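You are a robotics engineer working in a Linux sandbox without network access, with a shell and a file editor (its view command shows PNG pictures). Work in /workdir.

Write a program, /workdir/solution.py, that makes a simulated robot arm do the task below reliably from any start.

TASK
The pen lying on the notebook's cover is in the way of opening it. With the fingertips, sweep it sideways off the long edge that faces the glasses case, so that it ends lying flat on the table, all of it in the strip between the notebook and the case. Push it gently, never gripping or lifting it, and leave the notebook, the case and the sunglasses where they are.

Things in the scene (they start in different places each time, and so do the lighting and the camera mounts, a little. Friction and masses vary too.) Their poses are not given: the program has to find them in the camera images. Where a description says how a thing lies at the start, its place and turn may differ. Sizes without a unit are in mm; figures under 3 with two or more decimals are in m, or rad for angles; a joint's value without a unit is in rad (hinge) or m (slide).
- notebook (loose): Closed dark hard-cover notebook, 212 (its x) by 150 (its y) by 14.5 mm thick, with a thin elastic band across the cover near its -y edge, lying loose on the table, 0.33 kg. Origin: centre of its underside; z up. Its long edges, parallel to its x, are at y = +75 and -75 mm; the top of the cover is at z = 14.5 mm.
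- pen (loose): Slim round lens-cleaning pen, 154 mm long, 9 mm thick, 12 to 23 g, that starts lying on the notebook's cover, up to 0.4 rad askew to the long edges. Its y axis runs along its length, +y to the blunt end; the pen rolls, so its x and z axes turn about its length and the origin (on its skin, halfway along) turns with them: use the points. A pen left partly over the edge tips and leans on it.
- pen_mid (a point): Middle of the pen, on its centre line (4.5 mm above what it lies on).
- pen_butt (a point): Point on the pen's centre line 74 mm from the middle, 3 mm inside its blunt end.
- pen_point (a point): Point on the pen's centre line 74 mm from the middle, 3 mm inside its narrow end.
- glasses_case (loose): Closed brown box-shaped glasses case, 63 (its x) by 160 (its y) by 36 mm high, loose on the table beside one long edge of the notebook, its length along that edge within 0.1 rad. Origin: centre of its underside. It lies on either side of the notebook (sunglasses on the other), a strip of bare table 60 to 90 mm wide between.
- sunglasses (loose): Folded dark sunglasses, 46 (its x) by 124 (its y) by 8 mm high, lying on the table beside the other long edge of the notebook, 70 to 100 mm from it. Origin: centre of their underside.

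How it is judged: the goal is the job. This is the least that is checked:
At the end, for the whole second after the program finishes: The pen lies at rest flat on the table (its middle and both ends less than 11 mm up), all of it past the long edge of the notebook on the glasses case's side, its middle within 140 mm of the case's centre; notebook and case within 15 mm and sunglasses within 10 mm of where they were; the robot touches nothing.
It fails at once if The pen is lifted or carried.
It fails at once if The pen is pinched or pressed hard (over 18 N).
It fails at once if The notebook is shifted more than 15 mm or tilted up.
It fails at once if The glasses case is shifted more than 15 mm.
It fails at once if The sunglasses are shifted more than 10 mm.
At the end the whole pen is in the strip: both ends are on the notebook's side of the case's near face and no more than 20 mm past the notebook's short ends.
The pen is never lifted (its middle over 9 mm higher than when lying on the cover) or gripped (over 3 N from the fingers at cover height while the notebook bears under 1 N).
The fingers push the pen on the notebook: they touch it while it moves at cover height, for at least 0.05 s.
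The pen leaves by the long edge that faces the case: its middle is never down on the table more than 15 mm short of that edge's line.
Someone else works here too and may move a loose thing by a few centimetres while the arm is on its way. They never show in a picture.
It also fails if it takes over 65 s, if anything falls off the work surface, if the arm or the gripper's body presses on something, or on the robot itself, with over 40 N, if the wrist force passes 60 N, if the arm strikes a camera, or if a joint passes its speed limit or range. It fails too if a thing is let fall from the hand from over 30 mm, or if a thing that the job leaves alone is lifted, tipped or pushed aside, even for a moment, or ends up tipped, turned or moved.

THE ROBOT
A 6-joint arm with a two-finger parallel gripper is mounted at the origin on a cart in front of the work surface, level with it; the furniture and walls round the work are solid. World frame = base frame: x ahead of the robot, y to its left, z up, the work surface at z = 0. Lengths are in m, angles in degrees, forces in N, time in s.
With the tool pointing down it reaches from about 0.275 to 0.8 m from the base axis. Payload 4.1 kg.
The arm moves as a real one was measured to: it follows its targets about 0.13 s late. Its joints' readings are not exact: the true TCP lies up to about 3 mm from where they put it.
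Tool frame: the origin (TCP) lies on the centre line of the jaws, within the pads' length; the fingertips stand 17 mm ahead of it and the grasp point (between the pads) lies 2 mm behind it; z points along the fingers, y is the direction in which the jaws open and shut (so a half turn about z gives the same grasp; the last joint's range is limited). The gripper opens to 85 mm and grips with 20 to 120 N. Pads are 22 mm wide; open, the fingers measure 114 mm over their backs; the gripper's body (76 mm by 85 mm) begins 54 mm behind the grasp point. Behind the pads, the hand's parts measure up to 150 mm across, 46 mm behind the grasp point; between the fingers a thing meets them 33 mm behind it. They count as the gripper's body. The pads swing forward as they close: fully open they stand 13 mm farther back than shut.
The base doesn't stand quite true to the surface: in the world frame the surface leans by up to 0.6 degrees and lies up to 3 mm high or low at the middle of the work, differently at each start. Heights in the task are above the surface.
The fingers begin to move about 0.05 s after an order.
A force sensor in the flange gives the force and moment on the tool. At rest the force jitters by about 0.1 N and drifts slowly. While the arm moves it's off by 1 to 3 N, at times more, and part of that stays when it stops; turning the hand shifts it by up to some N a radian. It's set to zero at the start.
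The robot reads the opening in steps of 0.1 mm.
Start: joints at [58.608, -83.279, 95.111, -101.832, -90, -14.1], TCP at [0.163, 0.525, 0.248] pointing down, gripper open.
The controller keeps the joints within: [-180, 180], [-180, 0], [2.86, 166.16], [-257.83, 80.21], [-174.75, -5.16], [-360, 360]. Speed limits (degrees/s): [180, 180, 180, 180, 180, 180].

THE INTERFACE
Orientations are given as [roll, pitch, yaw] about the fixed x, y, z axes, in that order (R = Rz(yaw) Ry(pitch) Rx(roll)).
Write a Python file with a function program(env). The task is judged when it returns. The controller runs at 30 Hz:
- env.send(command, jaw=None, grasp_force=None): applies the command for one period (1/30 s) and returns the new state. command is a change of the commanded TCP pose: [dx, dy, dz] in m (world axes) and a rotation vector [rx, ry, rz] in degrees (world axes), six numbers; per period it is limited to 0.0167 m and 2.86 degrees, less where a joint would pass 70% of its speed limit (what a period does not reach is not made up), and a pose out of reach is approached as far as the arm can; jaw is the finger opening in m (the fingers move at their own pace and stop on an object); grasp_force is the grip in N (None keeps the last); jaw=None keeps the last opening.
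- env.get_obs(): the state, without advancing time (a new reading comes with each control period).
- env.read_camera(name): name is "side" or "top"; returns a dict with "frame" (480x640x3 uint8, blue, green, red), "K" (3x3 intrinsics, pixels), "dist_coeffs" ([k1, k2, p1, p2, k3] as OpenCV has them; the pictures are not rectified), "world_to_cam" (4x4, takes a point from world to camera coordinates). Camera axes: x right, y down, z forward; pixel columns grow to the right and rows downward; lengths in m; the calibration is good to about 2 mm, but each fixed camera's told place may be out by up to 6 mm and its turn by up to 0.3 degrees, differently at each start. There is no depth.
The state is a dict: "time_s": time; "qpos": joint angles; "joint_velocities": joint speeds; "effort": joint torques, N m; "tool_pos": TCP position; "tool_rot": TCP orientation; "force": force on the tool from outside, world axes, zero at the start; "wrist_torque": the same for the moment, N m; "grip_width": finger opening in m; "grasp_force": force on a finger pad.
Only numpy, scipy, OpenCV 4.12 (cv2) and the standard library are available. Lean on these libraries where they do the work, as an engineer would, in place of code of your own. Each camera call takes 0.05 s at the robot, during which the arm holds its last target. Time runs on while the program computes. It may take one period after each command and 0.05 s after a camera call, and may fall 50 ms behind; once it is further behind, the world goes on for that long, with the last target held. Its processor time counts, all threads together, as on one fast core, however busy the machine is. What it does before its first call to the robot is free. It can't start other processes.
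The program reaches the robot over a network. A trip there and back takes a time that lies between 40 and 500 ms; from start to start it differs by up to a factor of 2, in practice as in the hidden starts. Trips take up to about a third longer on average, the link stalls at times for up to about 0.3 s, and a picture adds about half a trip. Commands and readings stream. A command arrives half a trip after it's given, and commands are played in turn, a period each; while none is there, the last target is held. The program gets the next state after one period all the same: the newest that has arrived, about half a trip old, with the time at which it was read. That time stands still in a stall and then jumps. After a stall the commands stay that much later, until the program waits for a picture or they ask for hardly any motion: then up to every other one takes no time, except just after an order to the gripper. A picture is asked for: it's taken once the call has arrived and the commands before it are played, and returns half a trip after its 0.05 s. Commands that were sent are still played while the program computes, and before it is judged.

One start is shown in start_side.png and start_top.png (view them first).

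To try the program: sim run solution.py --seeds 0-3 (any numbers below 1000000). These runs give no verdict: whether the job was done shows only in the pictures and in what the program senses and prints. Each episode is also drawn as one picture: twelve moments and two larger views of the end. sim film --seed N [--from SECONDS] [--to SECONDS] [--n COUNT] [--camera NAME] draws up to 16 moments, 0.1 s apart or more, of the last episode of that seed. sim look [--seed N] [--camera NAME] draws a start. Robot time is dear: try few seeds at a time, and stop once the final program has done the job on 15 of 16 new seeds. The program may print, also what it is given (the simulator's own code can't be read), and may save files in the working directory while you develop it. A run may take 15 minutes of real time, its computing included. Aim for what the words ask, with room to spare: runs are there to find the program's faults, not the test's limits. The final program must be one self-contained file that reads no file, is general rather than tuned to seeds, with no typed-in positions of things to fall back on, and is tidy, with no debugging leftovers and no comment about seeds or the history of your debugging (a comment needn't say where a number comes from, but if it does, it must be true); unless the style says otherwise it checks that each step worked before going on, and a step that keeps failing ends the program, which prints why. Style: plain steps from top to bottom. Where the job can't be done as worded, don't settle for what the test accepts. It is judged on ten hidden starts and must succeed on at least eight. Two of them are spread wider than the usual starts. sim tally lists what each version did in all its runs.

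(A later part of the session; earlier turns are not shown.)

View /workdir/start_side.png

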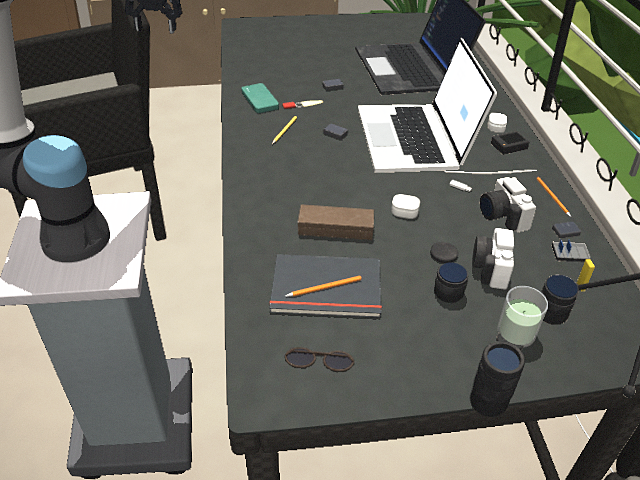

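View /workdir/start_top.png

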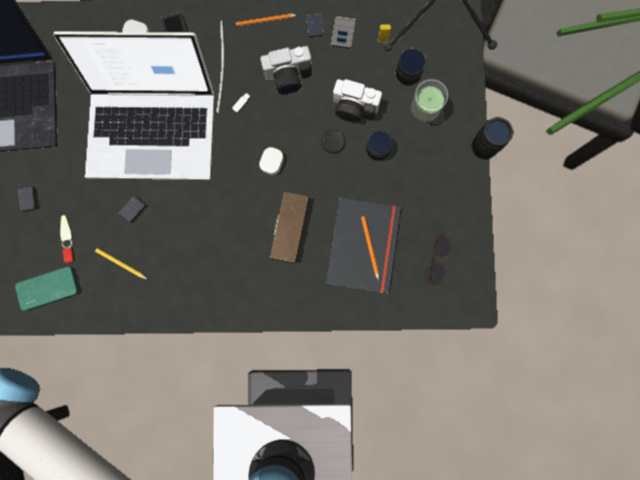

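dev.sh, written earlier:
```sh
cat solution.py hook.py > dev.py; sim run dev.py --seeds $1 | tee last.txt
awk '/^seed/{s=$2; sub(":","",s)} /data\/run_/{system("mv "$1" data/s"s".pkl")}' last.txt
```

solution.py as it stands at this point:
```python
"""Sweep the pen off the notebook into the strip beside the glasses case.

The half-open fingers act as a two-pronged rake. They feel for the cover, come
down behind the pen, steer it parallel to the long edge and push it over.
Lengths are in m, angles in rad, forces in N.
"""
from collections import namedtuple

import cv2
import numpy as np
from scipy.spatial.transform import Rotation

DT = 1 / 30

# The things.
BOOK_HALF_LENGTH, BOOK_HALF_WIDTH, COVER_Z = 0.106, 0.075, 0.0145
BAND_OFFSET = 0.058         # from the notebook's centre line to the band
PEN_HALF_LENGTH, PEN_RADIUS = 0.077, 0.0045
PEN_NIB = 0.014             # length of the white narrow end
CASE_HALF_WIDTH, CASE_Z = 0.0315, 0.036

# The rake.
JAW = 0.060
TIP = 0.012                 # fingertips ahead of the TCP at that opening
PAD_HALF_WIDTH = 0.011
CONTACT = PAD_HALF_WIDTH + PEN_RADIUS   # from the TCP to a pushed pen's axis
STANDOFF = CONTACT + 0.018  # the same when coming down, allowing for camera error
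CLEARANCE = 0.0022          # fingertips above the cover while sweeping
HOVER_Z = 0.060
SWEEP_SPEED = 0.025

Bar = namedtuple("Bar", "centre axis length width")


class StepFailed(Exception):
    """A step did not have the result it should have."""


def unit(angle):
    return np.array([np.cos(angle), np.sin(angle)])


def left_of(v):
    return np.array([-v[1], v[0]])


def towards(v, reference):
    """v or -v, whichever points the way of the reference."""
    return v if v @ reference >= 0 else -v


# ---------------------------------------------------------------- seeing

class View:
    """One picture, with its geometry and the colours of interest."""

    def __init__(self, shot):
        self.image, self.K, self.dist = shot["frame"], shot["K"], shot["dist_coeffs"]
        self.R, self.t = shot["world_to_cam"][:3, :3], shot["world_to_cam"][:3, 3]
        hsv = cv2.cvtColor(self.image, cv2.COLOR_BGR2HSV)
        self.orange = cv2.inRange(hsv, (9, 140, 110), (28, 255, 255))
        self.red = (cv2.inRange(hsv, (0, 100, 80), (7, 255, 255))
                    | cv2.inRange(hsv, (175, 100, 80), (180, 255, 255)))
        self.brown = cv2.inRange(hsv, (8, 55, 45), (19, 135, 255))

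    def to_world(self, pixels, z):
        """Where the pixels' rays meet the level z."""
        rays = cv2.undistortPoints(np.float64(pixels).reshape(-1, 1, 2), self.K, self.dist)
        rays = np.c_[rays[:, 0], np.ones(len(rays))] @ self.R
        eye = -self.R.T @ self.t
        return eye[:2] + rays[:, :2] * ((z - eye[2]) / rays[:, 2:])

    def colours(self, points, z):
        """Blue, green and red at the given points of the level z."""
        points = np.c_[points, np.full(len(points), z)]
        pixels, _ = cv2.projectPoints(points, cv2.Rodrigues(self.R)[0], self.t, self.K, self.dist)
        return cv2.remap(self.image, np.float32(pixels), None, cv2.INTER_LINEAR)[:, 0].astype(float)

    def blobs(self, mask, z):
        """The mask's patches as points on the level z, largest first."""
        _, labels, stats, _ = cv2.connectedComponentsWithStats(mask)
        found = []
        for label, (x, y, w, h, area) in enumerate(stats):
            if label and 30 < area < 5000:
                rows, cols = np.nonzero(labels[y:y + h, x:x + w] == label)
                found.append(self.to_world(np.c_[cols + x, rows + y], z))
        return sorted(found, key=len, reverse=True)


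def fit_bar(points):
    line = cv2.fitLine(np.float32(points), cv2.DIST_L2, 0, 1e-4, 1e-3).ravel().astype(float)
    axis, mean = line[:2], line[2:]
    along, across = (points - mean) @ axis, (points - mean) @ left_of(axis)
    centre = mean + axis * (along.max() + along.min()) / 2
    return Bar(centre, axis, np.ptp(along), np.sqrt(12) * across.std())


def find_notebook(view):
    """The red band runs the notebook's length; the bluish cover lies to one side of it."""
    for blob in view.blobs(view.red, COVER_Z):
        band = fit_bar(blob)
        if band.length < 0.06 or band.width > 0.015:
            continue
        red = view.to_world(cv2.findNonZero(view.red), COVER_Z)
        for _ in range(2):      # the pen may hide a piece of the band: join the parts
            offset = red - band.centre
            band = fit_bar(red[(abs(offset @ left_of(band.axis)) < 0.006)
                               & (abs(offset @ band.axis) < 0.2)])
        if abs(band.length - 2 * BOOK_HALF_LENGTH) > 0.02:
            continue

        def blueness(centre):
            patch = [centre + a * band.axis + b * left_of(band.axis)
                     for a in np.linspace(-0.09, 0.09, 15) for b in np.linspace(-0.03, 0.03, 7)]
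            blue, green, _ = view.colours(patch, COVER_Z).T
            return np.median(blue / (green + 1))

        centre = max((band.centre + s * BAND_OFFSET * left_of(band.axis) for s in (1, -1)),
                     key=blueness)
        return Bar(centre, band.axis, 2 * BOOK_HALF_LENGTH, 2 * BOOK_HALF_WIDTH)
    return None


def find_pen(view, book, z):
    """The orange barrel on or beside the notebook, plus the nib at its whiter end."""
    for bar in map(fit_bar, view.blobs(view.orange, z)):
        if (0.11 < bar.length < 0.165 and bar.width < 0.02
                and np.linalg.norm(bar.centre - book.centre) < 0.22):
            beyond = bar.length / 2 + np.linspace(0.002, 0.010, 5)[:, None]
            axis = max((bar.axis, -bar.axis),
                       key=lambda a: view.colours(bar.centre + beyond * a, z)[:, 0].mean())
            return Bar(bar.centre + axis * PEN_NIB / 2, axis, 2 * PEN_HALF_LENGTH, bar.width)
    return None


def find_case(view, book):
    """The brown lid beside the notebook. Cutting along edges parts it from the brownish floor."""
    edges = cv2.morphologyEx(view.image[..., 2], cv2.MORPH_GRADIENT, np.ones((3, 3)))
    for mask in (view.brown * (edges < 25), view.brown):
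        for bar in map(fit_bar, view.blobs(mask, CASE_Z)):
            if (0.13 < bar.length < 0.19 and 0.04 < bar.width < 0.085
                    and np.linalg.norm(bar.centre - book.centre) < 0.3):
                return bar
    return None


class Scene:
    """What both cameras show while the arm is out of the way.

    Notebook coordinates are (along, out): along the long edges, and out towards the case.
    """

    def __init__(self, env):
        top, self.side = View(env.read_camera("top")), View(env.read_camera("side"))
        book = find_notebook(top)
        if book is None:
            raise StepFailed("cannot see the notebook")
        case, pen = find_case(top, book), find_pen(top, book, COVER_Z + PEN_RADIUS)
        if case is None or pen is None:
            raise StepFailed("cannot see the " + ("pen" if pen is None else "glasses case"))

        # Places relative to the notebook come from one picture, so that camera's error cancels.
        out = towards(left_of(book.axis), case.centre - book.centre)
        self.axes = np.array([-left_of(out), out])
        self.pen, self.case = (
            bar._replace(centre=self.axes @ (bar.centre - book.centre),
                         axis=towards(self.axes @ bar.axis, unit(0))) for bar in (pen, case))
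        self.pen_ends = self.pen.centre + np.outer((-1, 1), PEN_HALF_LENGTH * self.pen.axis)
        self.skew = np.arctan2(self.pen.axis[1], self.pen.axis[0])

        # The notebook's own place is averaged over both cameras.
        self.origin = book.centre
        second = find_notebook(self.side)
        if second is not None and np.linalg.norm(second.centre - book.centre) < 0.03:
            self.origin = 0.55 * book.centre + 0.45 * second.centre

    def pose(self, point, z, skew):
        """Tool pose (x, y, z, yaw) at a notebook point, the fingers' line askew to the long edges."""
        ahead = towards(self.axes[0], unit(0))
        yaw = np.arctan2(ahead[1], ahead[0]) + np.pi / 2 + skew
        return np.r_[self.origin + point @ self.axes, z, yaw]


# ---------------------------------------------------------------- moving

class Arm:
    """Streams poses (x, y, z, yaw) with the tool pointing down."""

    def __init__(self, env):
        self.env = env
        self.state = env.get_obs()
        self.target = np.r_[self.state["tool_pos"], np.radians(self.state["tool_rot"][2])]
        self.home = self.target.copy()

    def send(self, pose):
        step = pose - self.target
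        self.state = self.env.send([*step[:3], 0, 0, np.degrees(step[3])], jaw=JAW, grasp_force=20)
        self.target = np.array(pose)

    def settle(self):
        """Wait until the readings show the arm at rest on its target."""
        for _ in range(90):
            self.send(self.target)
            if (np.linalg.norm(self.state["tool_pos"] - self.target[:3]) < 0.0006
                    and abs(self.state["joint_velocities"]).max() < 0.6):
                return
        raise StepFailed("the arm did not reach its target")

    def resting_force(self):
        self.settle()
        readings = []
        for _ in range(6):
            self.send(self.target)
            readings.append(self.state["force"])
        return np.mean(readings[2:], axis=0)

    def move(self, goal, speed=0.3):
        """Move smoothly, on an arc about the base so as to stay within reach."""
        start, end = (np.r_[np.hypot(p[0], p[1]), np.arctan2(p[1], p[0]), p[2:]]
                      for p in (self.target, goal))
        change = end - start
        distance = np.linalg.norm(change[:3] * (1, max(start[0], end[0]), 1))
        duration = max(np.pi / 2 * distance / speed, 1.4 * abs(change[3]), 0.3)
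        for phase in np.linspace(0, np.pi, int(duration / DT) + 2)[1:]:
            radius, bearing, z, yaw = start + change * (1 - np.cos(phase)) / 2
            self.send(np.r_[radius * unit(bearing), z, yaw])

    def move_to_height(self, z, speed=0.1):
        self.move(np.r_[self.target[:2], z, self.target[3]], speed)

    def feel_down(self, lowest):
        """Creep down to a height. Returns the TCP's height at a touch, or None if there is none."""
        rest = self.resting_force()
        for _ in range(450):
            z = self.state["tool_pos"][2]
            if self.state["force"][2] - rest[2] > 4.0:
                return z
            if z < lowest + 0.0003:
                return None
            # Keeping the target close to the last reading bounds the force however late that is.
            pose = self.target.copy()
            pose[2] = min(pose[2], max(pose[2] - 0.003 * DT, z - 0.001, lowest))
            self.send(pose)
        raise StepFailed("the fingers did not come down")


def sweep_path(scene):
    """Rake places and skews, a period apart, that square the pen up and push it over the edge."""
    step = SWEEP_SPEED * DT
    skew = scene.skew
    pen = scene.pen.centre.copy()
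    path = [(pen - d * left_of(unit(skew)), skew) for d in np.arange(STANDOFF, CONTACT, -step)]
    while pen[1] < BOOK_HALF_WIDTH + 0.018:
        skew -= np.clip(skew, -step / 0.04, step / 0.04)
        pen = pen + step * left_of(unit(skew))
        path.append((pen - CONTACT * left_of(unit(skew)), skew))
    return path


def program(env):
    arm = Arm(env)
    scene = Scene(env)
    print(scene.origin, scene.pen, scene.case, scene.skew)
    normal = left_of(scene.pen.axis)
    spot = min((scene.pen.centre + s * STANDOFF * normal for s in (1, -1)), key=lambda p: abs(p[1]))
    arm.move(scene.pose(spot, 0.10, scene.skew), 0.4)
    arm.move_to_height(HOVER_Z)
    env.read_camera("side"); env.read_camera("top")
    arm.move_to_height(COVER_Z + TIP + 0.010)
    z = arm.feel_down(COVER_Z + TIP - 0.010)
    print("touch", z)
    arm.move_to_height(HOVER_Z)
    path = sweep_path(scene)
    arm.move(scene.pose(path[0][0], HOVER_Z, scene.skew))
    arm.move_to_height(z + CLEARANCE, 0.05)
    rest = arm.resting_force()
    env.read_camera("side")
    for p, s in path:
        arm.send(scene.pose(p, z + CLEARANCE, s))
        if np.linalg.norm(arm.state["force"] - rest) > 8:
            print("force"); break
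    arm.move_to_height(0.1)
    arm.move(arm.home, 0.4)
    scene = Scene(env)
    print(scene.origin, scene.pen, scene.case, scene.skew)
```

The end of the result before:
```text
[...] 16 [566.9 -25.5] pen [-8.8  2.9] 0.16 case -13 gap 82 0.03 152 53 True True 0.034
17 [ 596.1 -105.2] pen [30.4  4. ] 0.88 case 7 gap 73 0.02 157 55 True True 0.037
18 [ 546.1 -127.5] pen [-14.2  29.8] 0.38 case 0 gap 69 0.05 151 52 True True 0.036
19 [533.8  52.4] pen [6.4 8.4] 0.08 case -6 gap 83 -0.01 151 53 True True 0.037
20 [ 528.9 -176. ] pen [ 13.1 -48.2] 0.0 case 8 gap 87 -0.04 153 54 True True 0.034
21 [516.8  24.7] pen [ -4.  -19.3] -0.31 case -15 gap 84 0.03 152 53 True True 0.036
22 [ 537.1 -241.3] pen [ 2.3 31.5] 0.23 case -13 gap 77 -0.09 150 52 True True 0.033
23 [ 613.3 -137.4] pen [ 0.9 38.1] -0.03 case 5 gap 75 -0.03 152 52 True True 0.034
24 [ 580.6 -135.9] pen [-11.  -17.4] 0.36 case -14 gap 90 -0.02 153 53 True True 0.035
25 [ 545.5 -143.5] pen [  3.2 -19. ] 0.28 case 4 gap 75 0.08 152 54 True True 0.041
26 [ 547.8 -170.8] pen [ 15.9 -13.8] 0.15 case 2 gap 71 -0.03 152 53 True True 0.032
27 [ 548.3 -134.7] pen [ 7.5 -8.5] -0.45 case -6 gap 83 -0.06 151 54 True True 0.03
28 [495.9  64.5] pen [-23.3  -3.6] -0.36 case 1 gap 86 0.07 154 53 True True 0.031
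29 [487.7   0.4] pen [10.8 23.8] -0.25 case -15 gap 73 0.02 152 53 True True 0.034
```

```bash
cd /workdir; bash dev.sh 0-1; python3 -c "import matplotlib; print(matplotlib.__version__)"
```

```text
seed 0: ran (28.1 s)
  peaks (forces smoothed over 0.04 s; joint_speed as a share of its limit): {'wrist_N': 14.36, 'joint_speed': 0.31}
  printed:
    [ 0.50387074 -0.26300688] Bar(centre=array([0.0119607 , 0.01191769]), axis=array([ 0.99170872, -0.12850584]), length=0.154, width=np.float64(0.009781465855717363)) Bar(centre=array([-0.01035117,  0.19584086]), axis=array([ 0.99529491, -0.09689171]), length=np.float64(0.15467015157764524), width=np.float64(0.05479616228145918)) -0.1288621877615821
    touch 0.027923889777344783
    [ 0.50462144 -0.26299917] Bar(centre=array([0.01102386, 0.09419974]), axis=array([0.99998424, 0.00561674]), length=0.154, width=np.float64(0.01070930652678899)) Bar(centre=array([-0.01103962,  0.19606273]), axis=array([ 0.9951762 , -0.09810393]), length=np.float64(0.15481978189463635), width=np.float64(0.05471795518506558)) 0.005616765866391443
    data/run_447984.pkl
seed 1: ran (27.42 s)
  peaks (forces smoothed over 0.04 s; joint_speed as a share of its limit): {'wrist_N': 16.67, 'joint_speed': 0.42}
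  printed:
    [0.50902959 0.01087125] Bar(centre=array([-0.00389757, -0.0305258 ]), axis=array([0.99238475, 0.12317658]), length=0.154, width=np.float64(0.010670158028984826)) Bar(centre=array([0.0014362 , 0.17750113]), axis=array([0.9999582 , 0.00913956]), length=np.float64(0.1532826985097737), width=np.float64(0.05264193312774019)) 0.12349021049353144
    touch 0.026178613472952816
    [0.50916181 0.01079286] Bar(centre=array([-0.00102074,  0.09449079]), axis=array([0.99998033, 0.00627788]), length=0.154, width=np.float64(0.011520840132328392)) Bar(centre=array([0.00166073, 0.17730922]), axis=array([0.99998007, 0.00631812]), length=np.float64(0.1530874534446145), width=np.float64(0.052619586336654055)) 0.006277917162309042
    data/run_832186.pkl
seed 0 drawn, picture: /workdir/pics/film_5_0.png
seed 1 drawn, picture: /workdir/pics/film_5_1.png
2 run
Traceback (most recent call last):
  File "<string>", line 1, in <module>
    import matplotlib; print(matplotlib.__version__)
    ^^^^^^^^^^^^^^^^^
ModuleNotFoundError: No module named 'matplotlib'
```

View /workdir/pics/film_5_0.png

```bash
cd /workdir; cat > lg.py <<'E'
import pickle,sys,numpy as np
np.set_printoptions(precision=2,suppress=True,linewidth=200)
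log,pics=pickle.load(open(f'data/s{sys.argv[1]}.pkl','rb'))
p0=log[0][1]['tool_pos']
print([(p[0],p[1],p[2]) for p in pics])
for i,(c,o) in enumerate(log):
    if float(sys.argv[2])<=o['time_s']<=float(sys.argv[3]) and i%int(sys.argv[4])==0: print(i,round(o['time_s'],2),(p0+c[:3])*1e3,o['tool_pos']*1e3,o['force'],round(o['grip_width']*1e3,1),round(o['grasp_force'],1),abs(o['joint_velocities']).max().round(1))
E
python3 lg.py 0 4 24 5
python3 -c "
import pickle,cv2,numpy as np
r=[]
for s in (0,1):
    l,p=pickle.load(open(f'data/s{s}.pkl','rb')); r.append(np.hstack([p[i][3]['frame'] for i in (2,3,4)]))
cv2.imwrite('z.png',np.vstack(r))"
```

View /workdir/z.png

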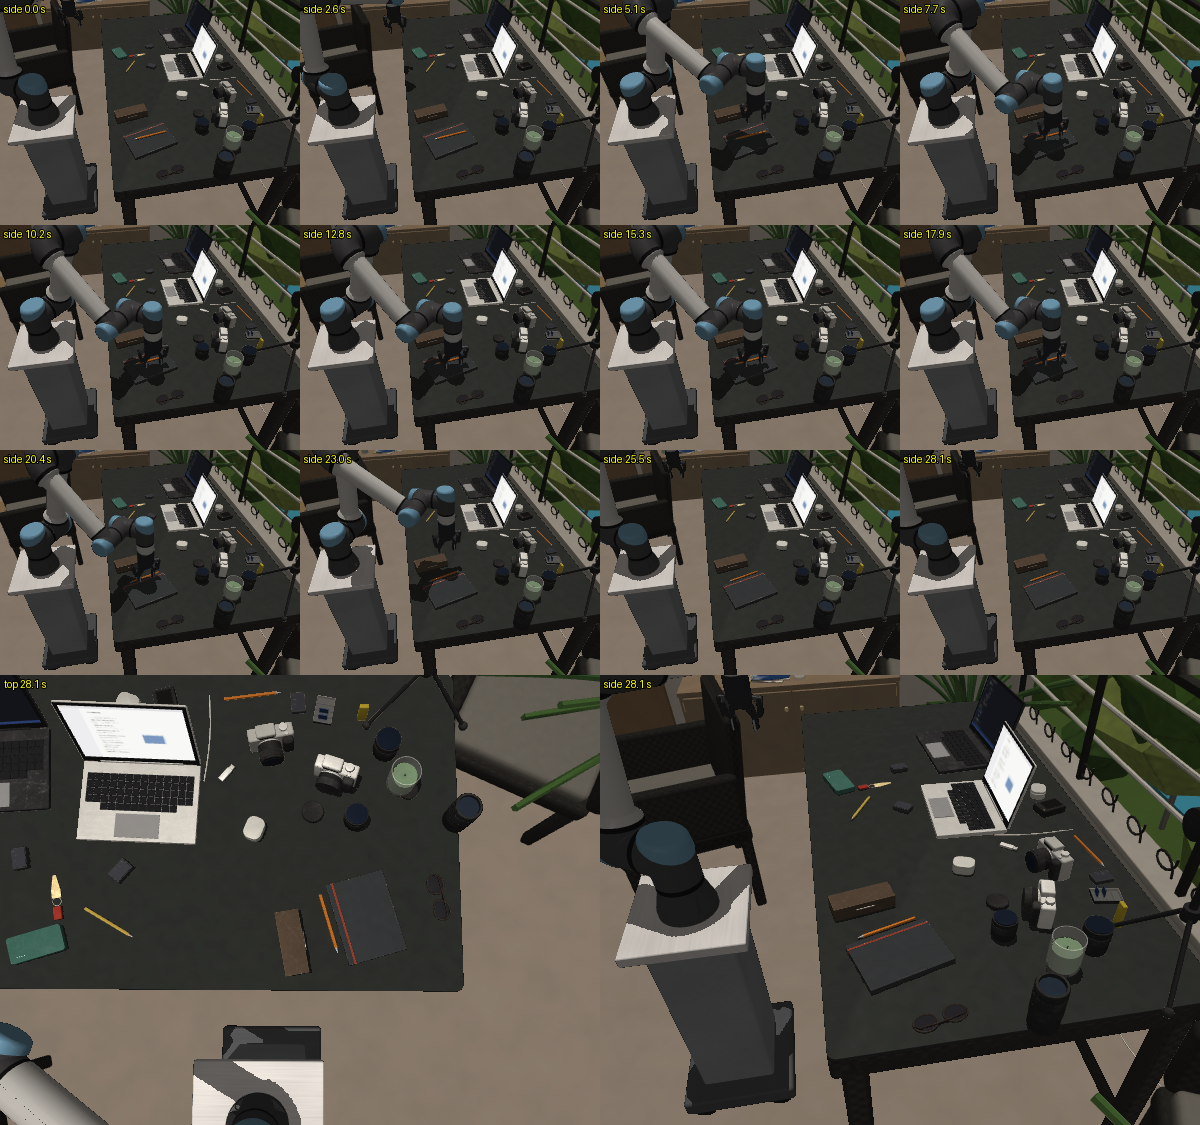

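```text
[('top', 0, 0.4), ('side', 0, 0.9833), ('side', 143, 6.3833), ('top', 143, 6.9833), ('side', 411, 16.525), ('top', 671, 26.05), ('side', 671, 26.5917)]
90 4.0 [ 569.91 -119.67  124.44] [570.5   72.38 152.39] [-3.44  2.04 -0.87] 59.9 0.0 45.5
95 4.21 [ 560.48 -164.24  117.89] [577.91  -2.07 141.5 ] [ 0.03 -0.11  0.4 ] 59.9 0.0 42.9
100 4.37 [ 549.54 -202.1   112.24] [577.27 -55.52 133.76] [-3.75  0.91 -1.18] 59.9 0.0 39.9
105 4.55 [ 538.6  -232.76  107.58] [ 571.16 -112.18  125.52] [-0.81  2.01 -1.68] 59.9 0.0 36.1
110 4.7 [ 528.99 -256.01  103.99] [ 563.13 -153.38  119.48] [-3.05 -1.2   0.59] 59.9 0.0 32.0
115 4.88 [ 521.8  -271.75  101.52] [ 551.91 -194.7   113.34] [-2.47 -0.61 -0.56] 59.9 0.0 27.1
120 5.0 [ 517.82 -279.99  100.21] [ 543.59 -219.43  109.59] [-1.92 -0.7  -0.39] 59.9 0.0 23.3
125 5.21 [ 517.15 -281.33   98.92] [ 530.96 -251.45  104.68] [-2.62 -1.13 -0.94] 59.9 0.0 16.4
130 5.38 [ 517.15 -281.33   88.03] [ 522.94 -269.32  101.88] [-2.72  0.89  0.11] 59.9 0.0 10.5
135 5.53 [ 517.15 -281.33   71.97] [ 518.76 -278.05  100.5 ] [-2.61 -0.43 -0.3 ] 59.9 0.0 5.1
140 5.71 [ 517.15 -281.33   61.08] [ 517.32 -281.15   99.12] [-2.13 -0.65  0.51] 59.9 0.0 3.7
145 7.06 [ 517.15 -281.33   56.56] [ 517.15 -281.33   59.99] [-2.66  0.48  0.21] 59.9 0.0 0.1
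150 7.28 [ 517.15 -281.33   42.37] [ 517.16 -281.32   60.01] [-2.68  0.53  0.07] 59.9 0.0 0.1
155 7.43 [ 517.15 -281.33   36.5 ] [ 517.16 -281.33   60.  ] [-2.71  0.37  0.42] 59.9 0.0 0.1
160 7.59 [ 517.15 -281.33   36.5 ] [ 517.28 -281.43   56.98] [-2.64  0.45  0.26] 59.9 0.0 7.5
165 7.78 [ 517.15 -281.33   36.5 ] [ 517.17 -281.33   43.35] [-2.97  0.95 -0.26] 59.9 0.0 9.6
170 7.92 [ 517.15 -281.33   36.5 ] [ 517.06 -281.26   37.2 ] [-2.66  0.6  -0.  ] 59.9 0.0 1.8
175 8.08 [ 517.15 -281.33   36.5 ] [ 517.14 -281.32   36.54] [-2.44  0.23  0.13] 59.9 0.0 0.2
180 8.27 [ 517.15 -281.33   36.4 ] [ 517.16 -281.33   36.51] [-2.8   0.55  0.33] 59.9 0.0 0.1
185 8.4 [ 517.15 -281.33   35.9 ] [ 517.16 -281.33   36.5 ] [-2.72 -0.09  0.12] 59.9 0.0 0.1
190 8.58 [ 517.15 -281.33   35.5 ] [ 517.16 -281.33   36.51] [-2.71  0.55  0.28] 59.9 0.0 0.1
195 8.77 [ 517.15 -281.33   35.38] [ 517.16 -281.34   36.31] [-2.42  0.19  0.03] 59.9 0.0 0.5
200 8.94 [ 517.15 -281.33   34.92] [ 517.16 -281.33   35.8 ] [-2.84 -0.01  0.2 ] 59.9 0.0 0.4
205 9.08 [ 517.15 -281.33   34.55] [ 517.15 -281.33   35.54] [-3.6  -0.23  0.34] 59.9 0.0 0.1
210 9.26 [ 517.15 -281.33   34.44] [ 517.16 -281.33   35.39] [-3.48 -0.3   0.6 ] 59.9 0.0 0.3
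215 9.44 [ 517.15 -281.33   34.04] [ 517.16 -281.33   34.92] [-3.46  0.07  0.81] 59.9 0.0 0.4
220 9.61 [ 517.15 -281.33   33.69] [ 517.15 -281.33   34.56] [-2.77 -0.43  0.18] 59.9 0.0 0.2
225 9.76 [ 517.15 -281.33   33.47] [ 517.15 -281.33   34.42] [-3.03 -0.74  0.24] 59.9 0.0 0.1
230 9.93 [ 517.15 -281.33   33.11] [ 517.16 -281.33   34.05] [-3.36 -0.45  0.49] 59.9 0.0 0.3
235 10.07 [ 517.15 -281.33   32.85] [ 517.16 -281.33   33.82] [-3.07 -0.73  0.74] 59.9 0.0 0.5
240 10.22 [ 517.15 -281.33   32.59] [ 517.15 -281.33   33.53] [-3.02 -0.43  0.58] 59.9 0.0 0.3
245 10.42 [ 517.15 -281.33   32.26] [ 517.15 -281.33   33.18] [-3.01 -0.3   0.99] 59.9 0.0 0.2
250 10.59 [ 517.15 -281.33   31.91] [ 517.15 -281.33   32.87] [-2.58  0.2   0.75] 59.9 0.0 0.3
255 10.78 [ 517.15 -281.33   31.64] [ 517.15 -281.33   32.57] [-2.96  0.09  0.78] 59.9 0.0 0.4
260 10.94 [ 517.15 -281.33   31.31] [ 517.15 -281.33   32.23] [-2.82 -0.01  0.48] 59.9 0.0 0.4
265 11.11 [ 517.15 -281.33   30.99] [ 517.15 -281.33   31.9 ] [-3.3   0.06  0.05] 59.9 0.0 0.2
270 11.27 [ 517.15 -281.33   30.69] [ 517.15 -281.33   31.61] [-3.42  0.07 -0.02] 59.9 0.0 0.3
275 11.4 [ 517.15 -281.33   30.41] [ 517.16 -281.33   31.35] [-3.61 -0.13  0.23] 59.9 0.0 0.3
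280 11.6 [ 517.15 -281.33   30.01] [ 517.16 -281.33   30.97] [-3.49  0.19 -0.11] 59.9 0.0 0.2
285 11.77 [ 517.15 -281.33   29.77] [ 517.15 -281.33   30.64] [-3.08 -0.17 -0.12] 59.9 0.0 0.3
290 11.9 [ 517.15 -281.33   29.48] [ 517.16 -281.33   30.41] [-2.37 -0.04 -0.31] 59.9 0.0 0.4
295 12.09 [ 517.15 -281.33   29.13] [ 517.15 -281.33   30.07] [-2.16  0.2  -0.  ] 59.9 0.0 0.3
300 12.27 [ 517.15 -281.33   28.81] [ 517.15 -281.33   29.75] [-3.1  -0.21 -0.26] 59.9 0.0 0.2
305 12.4 [ 517.15 -281.33   28.57] [ 517.16 -281.32   29.5 ] [-3.35  0.49  0.17] 59.9 0.0 0.2
310 12.61 [ 517.15 -281.33   28.18] [ 517.16 -281.33   29.11] [-2.63  0.43  0.15] 59.9 0.0 0.1
315 12.73 [ 517.15 -281.33   27.93] [ 517.16 -281.33   28.87] [-3.05  0.49  0.03] 59.9 0.0 0.4
320 12.93 [ 517.15 -281.33   27.62] [ 517.16 -281.32   28.55] [-2.49  0.29  0.06] 59.9 0.0 0.2
325 13.08 [ 517.15 -281.33   27.29] [ 517.15 -281.33   28.2 ] [-2.09  0.33  0.71] 59.9 0.0 0.4
330 13.26 [ 517.15 -281.33   27.  ] [ 517.17 -281.34   27.98] [-3.11  0.62  2.18] 59.9 1.0 0.2
335 13.43 [ 517.15 -281.33   29.74] [ 517.22 -281.37   27.88] [-6.07  2.52  7.97] 59.9 3.7 0.4
340 13.57 [ 517.15 -281.33   43.48] [ 517.32 -281.44   27.83] [-6.56  2.88 11.02] 59.9 5.5 0.2
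345 13.78 [ 517.15 -281.33   57.22] [ 517.4  -281.51   27.8 ] [-6.98  3.24 12.95] 59.9 6.4 0.2
350 13.92 [ 517.15 -281.33   60.  ] [ 517.07 -281.26   29.93] [-4.05 -0.71 -1.14] 59.9 0.0 6.6
355 14.11 [ 517.15 -281.33   60.  ] [ 517.15 -281.32   44.44] [-3.    0.42  0.3 ] 59.9 0.0 12.4
360 14.28 [ 517.15 -281.33   59.65] [ 517.27 -281.43   56.83] [-2.98 -0.45 -0.38] 59.9 0.0 6.4
365 14.43 [ 517.15 -281.33   55.91] [ 517.22 -281.38   59.77] [-2.87 -0.37 -0.78] 59.9 0.0 0.7
370 14.6 [ 517.15 -281.33   49.06] [ 517.16 -281.34   59.99] [-2.8  -0.04 -0.45] 59.9 0.0 0.1
375 14.75 [ 517.15 -281.33   41.07] [ 517.18 -281.34   59.69] [-3.18 -0.63 -0.58] 59.9 0.0 1.2
380 14.88 [ 517.15 -281.33   34.22] [ 517.19 -281.36   57.58] [-2.9  -0.82 -0.63] 59.9 0.0 3.5
385 15.08 [ 517.15 -281.33   30.47] [ 517.16 -281.34   50.66] [-3.68  0.81  0.52] 59.9 0.0 5.1
390 15.26 [ 517.15 -281.33   30.12] [ 517.17 -281.34   43.01] [-3.28 -0.15 -0.23] 59.9 0.0 6.4
395 15.43 [ 517.15 -281.33   30.12] [ 517.14 -281.32   35.55] [-2.71 -0.23 -0.36] 59.9 0.0 4.7
400 15.56 [ 517.15 -281.33   30.12] [ 517.12 -281.3    31.94] [-2.88 -1.12 -0.07] 59.9 0.0 2.9
405 15.78 [ 517.15 -281.33   30.12] [ 517.14 -281.32   30.17] [-2.08  0.6  -0.42] 59.9 0.0 0.1
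410 15.91 [ 517.15 -281.33   30.12] [ 517.15 -281.32   30.12] [-2.37  0.95 -0.15] 59.9 0.0 0.1
415 16.69 [ 516.64 -278.04   30.12] [ 517.15 -281.33   30.13] [-2.37  0.97 -0.21] 59.9 0.0 0.2
420 16.83 [ 516.01 -273.92   30.12] [ 517.16 -281.32   30.13] [-2.34  0.77 -0.25] 59.9 0.0 0.1
425 17.03 [ 515.37 -269.8    30.12] [ 517.06 -280.69   30.12] [-2.56  0.22  1.09] 59.9 0.0 1.6
430 17.18 [ 514.73 -265.69   30.12] [ 516.56 -277.56   30.12] [-3.3   0.13 -0.53] 59.9 0.0 2.6
435 17.32 [ 514.87 -260.92   30.12] [ 516.07 -274.31   30.13] [-3.1  -0.5  -0.44] 59.9 0.0 2.5
440 17.52 [ 514.76 -256.64   30.12] [ 515.33 -269.56   30.12] [-3.36 -0.12 -1.43] 59.9 0.0 2.6
445 17.69 [ 513.6  -252.64   30.12] [ 514.72 -265.42   30.12] [-3.83  0.17 -0.52] 59.9 0.0 5.1
450 17.86 [ 512.44 -248.64   30.12] [ 514.93 -260.73   30.14] [-2.87  0.31 -1.09] 59.9 0.0 30.0
455 18.03 [ 511.28 -244.64   30.12] [ 514.78 -256.94   30.14] [-3.23 -0.72  0.53] 59.9 0.0 3.2
460 18.18 [ 510.12 -240.64   30.12] [ 513.89 -253.63   30.13] [-3.3  -0.74 -1.2 ] 59.9 0.0 2.9
465 18.34 [ 508.96 -236.63   30.12] [ 512.74 -249.64   30.15] [-3.49 -1.72 -0.17] 59.9 0.1 3.0
470 18.49 [ 507.8  -232.63   30.12] [ 511.71 -246.04   30.15] [-3.15 -0.56  0.27] 59.9 0.1 2.8
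475 18.69 [ 506.64 -228.63   30.12] [ 510.31 -241.24   30.15] [-4.   -0.41 -0.41] 59.9 0.1 2.6
480 18.83 [ 505.48 -224.63   30.12] [ 509.32 -237.83   30.14] [-3.79  0.33 -0.09] 59.9 0.1 2.9
485 19.02 [ 504.32 -220.63   30.12] [ 507.98 -233.23   30.15] [-3.28 -1.22 -0.41] 59.9 0.1 2.7
490 19.18 [ 503.16 -216.63   30.12] [ 506.88 -229.43   30.15] [-4.61 -0.56  0.09] 59.9 0.0 2.7
495 19.35 [ 502.   -212.62   30.12] [ 505.72 -225.43   30.14] [-4.1  -1.25 -1.44] 59.9 0.0 2.6
500 19.5 [ 500.84 -208.62   30.12] [ 504.67 -221.82   30.14] [-3.31 -0.32 -0.08] 59.9 0.0 2.7
505 19.68 [ 499.68 -204.62   30.12] [ 503.4  -217.42   30.15] [-3.84 -0.23  0.07] 59.9 0.0 2.8
510 19.84 [ 498.51 -200.62   30.12] [ 502.29 -213.63   30.14] [-3.85 -0.71 -0.82] 59.9 0.0 2.7
515 20.02 [ 497.35 -196.62   30.12] [ 501.02 -209.22   30.14] [-3.33 -0.43 -0.08] 59.9 0.0 2.8
520 20.18 [ 496.19 -192.62   30.12] [ 499.92 -205.43   30.14] [-3.44 -0.78 -0.04] 59.9 0.0 2.5
525 20.34 [ 495.03 -188.61   30.12] [ 498.87 -201.79   30.14] [-3.28 -1.36 -0.21] 59.9 0.0 2.4
530 20.49 [ 493.87 -184.61   30.12] [ 497.82 -198.2    30.14] [-3.62 -0.72 -0.83] 59.9 0.0 2.4
535 20.65 [ 493.87 -184.61   34.01] [ 496.72 -194.39   30.12] [-2.82 -0.76 -0.67] 59.9 0.0 2.5
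540 20.86 [ 493.87 -184.61   44.8 ] [ 495.27 -189.39   30.13] [-3.41 -1.27  0.13] 59.9 0.0 2.7
545 21.02 [ 493.87 -184.61   60.09] [ 494.16 -185.6    30.18] [-3.85  0.18 -0.24] 59.9 0.0 1.5
550 21.2 [ 493.87 -184.61   76.49] [ 493.83 -184.62   33.5 ] [-3.74 -0.23  0.17] 59.9 0.0 6.3
555 21.35 [ 493.87 -184.61   90.35] [ 493.82 -184.59   42.01] [-3.48 -0.81 -0.01] 59.9 0.0 11.1
560 21.52 [ 493.87 -184.61   98.58] [ 493.88 -184.61   57.05] [-4.8   0.8  -0.83] 59.9 0.0 14.8
565 21.69 [ 494.15 -183.93  100.13] [ 493.93 -184.64   73.25] [-4.7   0.22  0.18] 59.9 0.0 14.6
570 21.83 [ 497.19 -176.21  101.56] [ 493.95 -184.66   85.74] [-2.76  0.38  0.28] 59.9 0.0 12.1
575 22.02 [ 503.14 -159.93  104.55] [ 493.96 -184.65   97.  ] [-3.82  0.07 -0.15] 59.9 0.0 5.6
580 22.14 [ 511.07 -135.13  109.05] [ 494.   -184.52   99.52] [-3.19 -0.25 -0.68] 59.9 0.0 1.7
585 22.33 [ 519.62 -102.01  114.94] [ 496.04 -179.18  100.98] [-2.81 -0.17 -0.13] 59.9 0.0 8.6
590 22.51 [527.12 -61.02 122.1 ] [ 500.67 -166.94  103.29] [-3.54  0.8   0.3 ] 59.9 0.0 6.7
595 22.67 [531.75 -12.96 130.39] [ 503.5  -158.82  104.72] [-3.9  -1.68 -0.45] 59.9 0.0 15.7
600 22.84 [531.75  40.94 139.62] [ 511.31 -134.32  109.17] [-2.26 -0.3  -0.64] 59.9 0.0 26.3
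605 23.02 [525.6   99.02 149.59] [520.61 -97.54 115.71] [-5.33 -0.38 -1.28] 59.9 0.0 34.1
610 23.18 [512.28 159.23 160.09] [527.23 -60.35 122.2 ] [-5.96  0.23 -1.4 ] 59.9 0.0 39.6
615 23.37 [491.38 219.34 170.89] [532.14  -4.6  131.81] [-1.92  0.88  0.84] 59.9 0.0 45.5
620 23.52 [463.22 277.1  181.76] [531.43  47.13 140.66] [-1.73  1.54 -2.7 ] 59.9 0.0 49.6
625 23.67 [428.86 330.47 192.46] [526.05  96.5  149.14] [-6.31  0.76 -1.16] 59.9 0.0 52.2
630 23.79 [389.95 377.87 202.78] [517.02 141.47 156.94] [-0.3   1.37  1.01] 59.9 0.0 54.1
```

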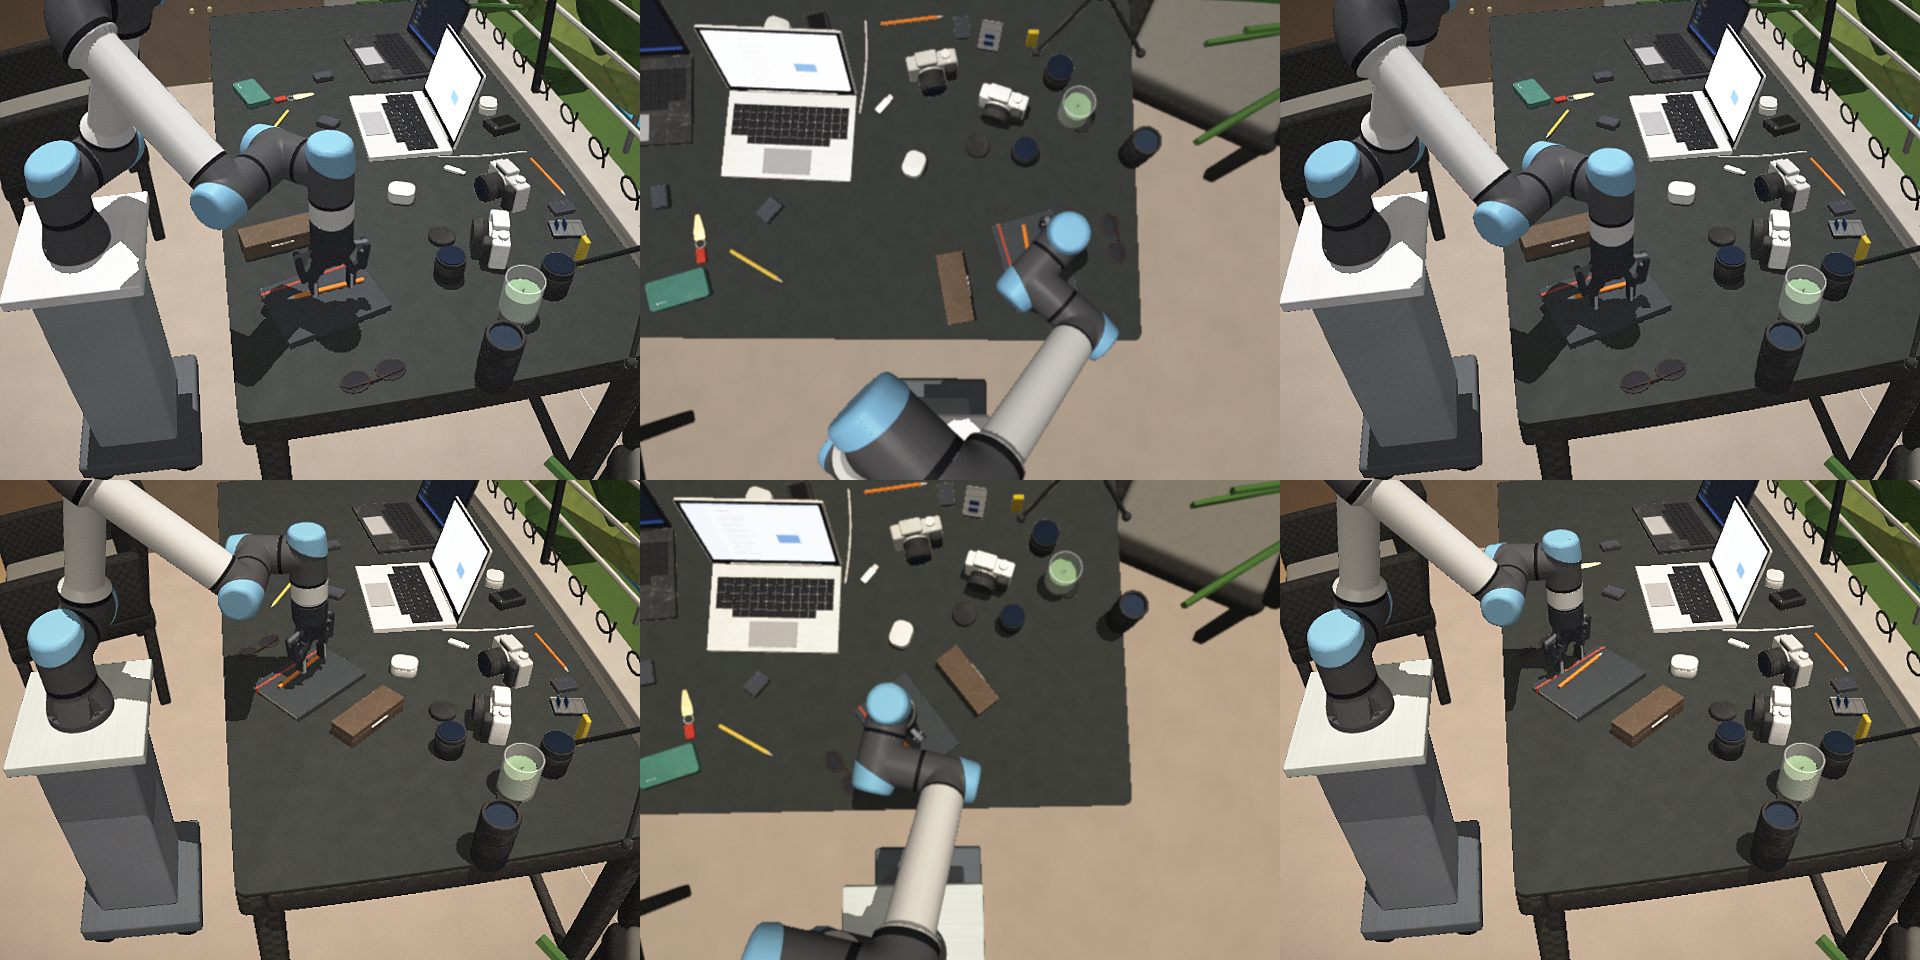

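```bash
cd /workdir; python3 - <<'E'
s=open('solution.py').read()
s=s[:s.index("def sweep_path")]
def rep(a,b):
    global s
    assert s.count(a)==1,a
    s=s.replace(a,b)
rep('''HOVER_Z = 0.060
SWEEP_SPEED = 0.025
''','''OVERRUN = 0.022             # how far past the edge the pen's axis is aimed
TURN_RADIUS = 0.040         # wider than the rake, so both fingers advance in a turn
SWEEP_SPEED = 0.025

HOVER_Z, TRAVEL_Z = 0.052, 0.110    # TCP heights that clear the pen and the case
LAST_START = 39.0           # s; a later try might not end within the time allowed
''')
rep("(9, 140, 110)","(9, 140, 90)")
rep('''        if case is None or pen is None:
            raise StepFailed("cannot see the " + ("pen" if pen is None else "glasses case"))
''','''        if pen and abs((pen.centre - book.centre) @ left_of(book.axis)) > BOOK_HALF_WIDTH:
            pen = find_pen(top, book, PEN_RADIUS)
        if case is None or pen is None:
            raise StepFailed("cannot see the " + ("pen" if pen is None else "glasses case"))
''')
rep('''self.pen.axis[0])

''','''self.pen.axis[0])
        self.case_face = self.case.centre[1] - CASE_HALF_WIDTH

''')
rep('''        return np.r_[self.origin + point @ self.axes, z, yaw]
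''','''        return np.r_[self.origin + point @ self.axes, z, yaw]

    def pen_is_off(self):
        return self.pen_ends[:, 1].min() > BOOK_HALF_WIDTH + 0.002

    def pen_is_in_strip(self):
        from_case = (self.case.centre - self.pen_ends) @ left_of(self.case.axis)
        return (self.pen_is_off() and from_case.min() > CASE_HALF_WIDTH
                and abs(self.pen_ends[:, 0]).max() < BOOK_HALF_LENGTH + 0.02)

    def check_unmoved(self, env):
        """The arm can hide a thing's colour, but only a move makes it show in a new place."""
        now = View(env.read_camera("side"))
        before = self.side.image[..., 2] > 1.05 * self.side.image[..., 1] + 3
        fresh = (now.orange | now.red | now.brown) > 0
        fresh &= cv2.dilate(np.uint8(before), np.ones((3, 3))) == 0
        for blob in now.blobs(np.uint8(fresh), COVER_Z, smallest=12):
            along, out = self.axes @ (blob.mean(axis=0) - self.origin)
            if abs(along) < 0.16 and -0.11 < out < self.case.centre[1] + 0.07:
                raise StepFailed("something was moved")
''')
rep("def blobs(self, mask, z):","def blobs(self, mask, z, smallest=30):")
rep("30 < area","smallest < area")
rep("speed=0.3):","speed=0.5):")
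rep("1.4 * abs","1.8 * abs")
a=s.index("    def feel_down")
s=s[:a]+'''    def withdraw(self):
        """Straight up, then back out of the cameras' way."""
        if self.target[2] < TRAVEL_Z:
            self.move_to_height(TRAVEL_Z, 0.2)
        self.move(self.home)


# ---------------------------------------------------------------- the steps

def plan_sweep(scene):
    """Rake places and skews, a period apart, that square the pen up and push it over the edge."""
    step = SWEEP_SPEED * DT
    pen, skew = scene.pen.centre, scene.skew
    if pen[1] > BOOK_HALF_WIDTH:    # it leans on the edge: only its raised half can be reached
        pen = (pen + min(scene.pen_ends, key=lambda end: end[1])) / 2
    goal = (pen[0] - scene.pen.centre[0], min(BOOK_HALF_WIDTH + OVERRUN, scene.case_face - 0.012))

    path = [(pen - gap * left_of(unit(skew)), skew) for gap in np.arange(STANDOFF, CONTACT, -step)]
    while pen[1] < goal[1]:
        skew -= np.clip(skew, -step / TURN_RADIUS, step / TURN_RADIUS)
        pen = pen + step * left_of(unit(skew))
        if skew == 0:               # the pads' friction draws the pen towards the strip's middle
            pen[0] += np.clip(goal[0] - pen[0], -0.25 * step, 0.25 * step)
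        path.append((pen - CONTACT * left_of(unit(skew)), skew))
    return path


def bare_spot(scene):
    """A place beside the pen where both fingers are over bare cover; behind the pen if possible."""
    axis, normal = scene.pen.axis, left_of(scene.pen.axis)
    corners = np.array([a * (JAW / 2 + 0.007) * axis + b * PAD_HALF_WIDTH * normal
                        for a in (-1, 1) for b in (-1, 1)])
    safe = (BOOK_HALF_LENGTH - 0.012, BAND_OFFSET - 0.012)
    spots = [scene.pen.centre + side * STANDOFF * normal + shift * axis
             for side in (-1, 1) for shift in (0, -0.015, 0.015, -0.03, 0.03)]
    return min(spots, key=lambda spot: max(0, (abs(spot + corners) - safe).max()))


def feel_for_cover(env, arm, scene):
    """Touch the cover beside the pen. Returns the TCP's height at the touch."""
    arm.move(scene.pose(bare_spot(scene), TRAVEL_Z, scene.skew))
    arm.move_to_height(HOVER_Z, 0.15)
    scene.check_unmoved(env)

    expected = COVER_Z + TIP
    arm.move_to_height(expected + 0.009)
    rest = arm.resting_force()
    deadline = arm.state["time_s"] + 13
    while arm.state["time_s"] < deadline and arm.target[2] > expected - 0.010:
        z = arm.state["tool_pos"][2]
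        if arm.state["grasp_force"] > 0.5 or arm.state["force"][2] - rest[2] > 4.5:
            return z
        # Keeping the target close to the last reading bounds the force however late that is.
        pose = arm.target.copy()
        pose[2] = min(pose[2], max(pose[2] - 0.003 * DT, z - 0.0009))
        arm.send(pose)
    raise StepFailed("did not feel the notebook's cover")


def get_behind_pen(env, arm, scene, start):
    """Bring the rake to the sweep's first pose, stepping over the pen if need be."""
    if np.linalg.norm(start[:2] - arm.target[:2]) > 0.001:
        arm.move_to_height(HOVER_Z)
        arm.move(np.r_[start[:2], HOVER_Z, start[3]], 0.15)
        scene.check_unmoved(env)
    arm.move(start, 0.05)
    scene.check_unmoved(env)


def sweep(arm, poses):
    """Follow the poses, stopping if the fingers meet more than the pen's light drag."""
    rest = arm.resting_force()
    for pose in poses:
        arm.send(pose)
        if arm.state["grasp_force"] > 2.0 or np.linalg.norm(arm.state["force"] - rest) > 8.0:
            raise StepFailed("the fingers met resistance while sweeping")


def program(env):
    arm = Arm(env)
    for tries_left in range(4, -1, -1):
        try:
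            # 1. Look. After a sweep, this is also the check that it worked.
            scene = Scene(env)
            if scene.pen_is_in_strip():
                print("Done: the pen lies in the strip between the notebook and the case.")
                return
            if scene.pen_is_off():
                print("Stopped: the pen is off the notebook but not wholly in the strip.")
                return
            if not tries_left or env.get_obs()["time_s"] > LAST_START:
                print("Stopped: the pen is not past the edge, and tries or time have run out.")
                return

            # 2. Find the cover's height by touch.
            z = feel_for_cover(env, arm, scene) + CLEARANCE

            # 3. Put the fingertips down behind the pen.
            poses = [scene.pose(place, z, skew) for place, skew in plan_sweep(scene)]
            get_behind_pen(env, arm, scene, poses[0])

            # 4. Sweep it over the edge.
            sweep(arm, poses)
        except StepFailed as why:
            print(f"Looking again: {why}." if tries_left else f"Stopped: {why}.")

        # 5. Clear the view.
        arm.withdraw()
'''
open('solution.py','w').write(s)
E
cat >> hook.py <<'E'
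_si=Scene.__init__
def _init(s,env):
    _si(s,env); r=lambda v:np.round(np.array(v)*1e3).astype(int).tolist()
    print('t',env.get_obs()['time_s'],'book',r(s.origin),round(np.arctan2(*s.axes[0][::-1]),3),'pen',r(s.pen.centre),round(s.skew,2),'case',r(s.case.centre),'face',r(s.case_face))
Scene.__init__=_init
_f=feel_for_cover
def feel_for_cover(*a):
    z=_f(*a); print('touch',round(z*1e3,1)); return z
_sw=sweep
def sweep(arm,poses):
    n=len(arm.env.log)
    try:_sw(arm,poses)
    finally:
        L=[o for c,o in arm.env.log[n:]]; F=np.array([o['force'] for o in L])
        print('sweep pad max',round(max(o['grasp_force'] for o in L),2),'dF',np.linalg.norm(F-F[4],axis=1).max().round(1))
E
bash dev.sh 17,20,3,9
```

```text
seed 17: ran (23.42 s)
  peaks (forces smoothed over 0.04 s; joint_speed as a share of its limit): {'wrist_N': 9.77, 'joint_speed': 0.51}
  printed:
    t 0.7667 book [572, -112] 0.091 pen [30, 3] 0.88 case [7, 177] face 146
    touch 27.6
    sweep pad max 0.06 dF 2.8
    t 21.9667 book [572, -112] 0.091 pen [7, 95] 0.0 case [7, 177] face 146
    Done: the pen lies in the strip between the notebook and the case.
    data/run_764457.pkl
seed 20: ran (24.77 s)
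  peaks (forces smoothed over 0.04 s; joint_speed as a share of its limit): {'wrist_N': 9.92, 'joint_speed': 0.27}
  printed:
    t 0.6833 book [514, -211] -0.597 pen [13, -49] 0.0 case [7, 195] face 164
    touch 28.0
    sweep pad max 0.05 dF 1.9
    t 23.3667 book [514, -211] -0.596 pen [4, 92] 0.0 case [7, 195] face 163
    Done: the pen lies in the strip between the notebook and the case.
    data/run_703169.pkl
seed 3: ran (25.75 s)
  peaks (forces smoothed over 0.04 s; joint_speed as a share of its limit): {'wrist_N': 11.97, 'joint_speed': 0.49}
  printed:
    t 0.8583 book [486, -67] -0.003 pen [14, -5] 0.75 case [2, 186] face 154
    touch 24.3
    sweep pad max 0.16 dF 3.7
    t 24.275 book [486, -67] -0.002 pen [8, 93] 0.01 case [1, 186] face 154
    Done: the pen lies in the strip between the notebook and the case.
    data/run_530683.pkl
seed 9: ran (28.38 s)
  peaks (forces smoothed over 0.04 s; joint_speed as a share of its limit): {'wrist_N': 12.46, 'joint_speed': 0.53}
  printed:
    t 1.0667 book [515, -122] -2.555 pen [26, -2] 0.69 case [15, 181] face 150
    touch 25.7
    sweep pad max 0.06 dF 2.2
    t 26.8833 book [515, -122] -2.554 pen [5, 93] 0.0 case [15, 181] face 150
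    Done: the pen lies in the strip between the notebook and the case.
    data/run_338269.pkl
seed 3 drawn, picture: /workdir/pics/film_9_3.png
seed 9 drawn, picture: /workdir/pics/film_9_9.png
seed 17 drawn, picture: /workdir/pics/film_9_17.png
seed 20 drawn, picture: /workdir/pics/film_9_20.png
4 run
```

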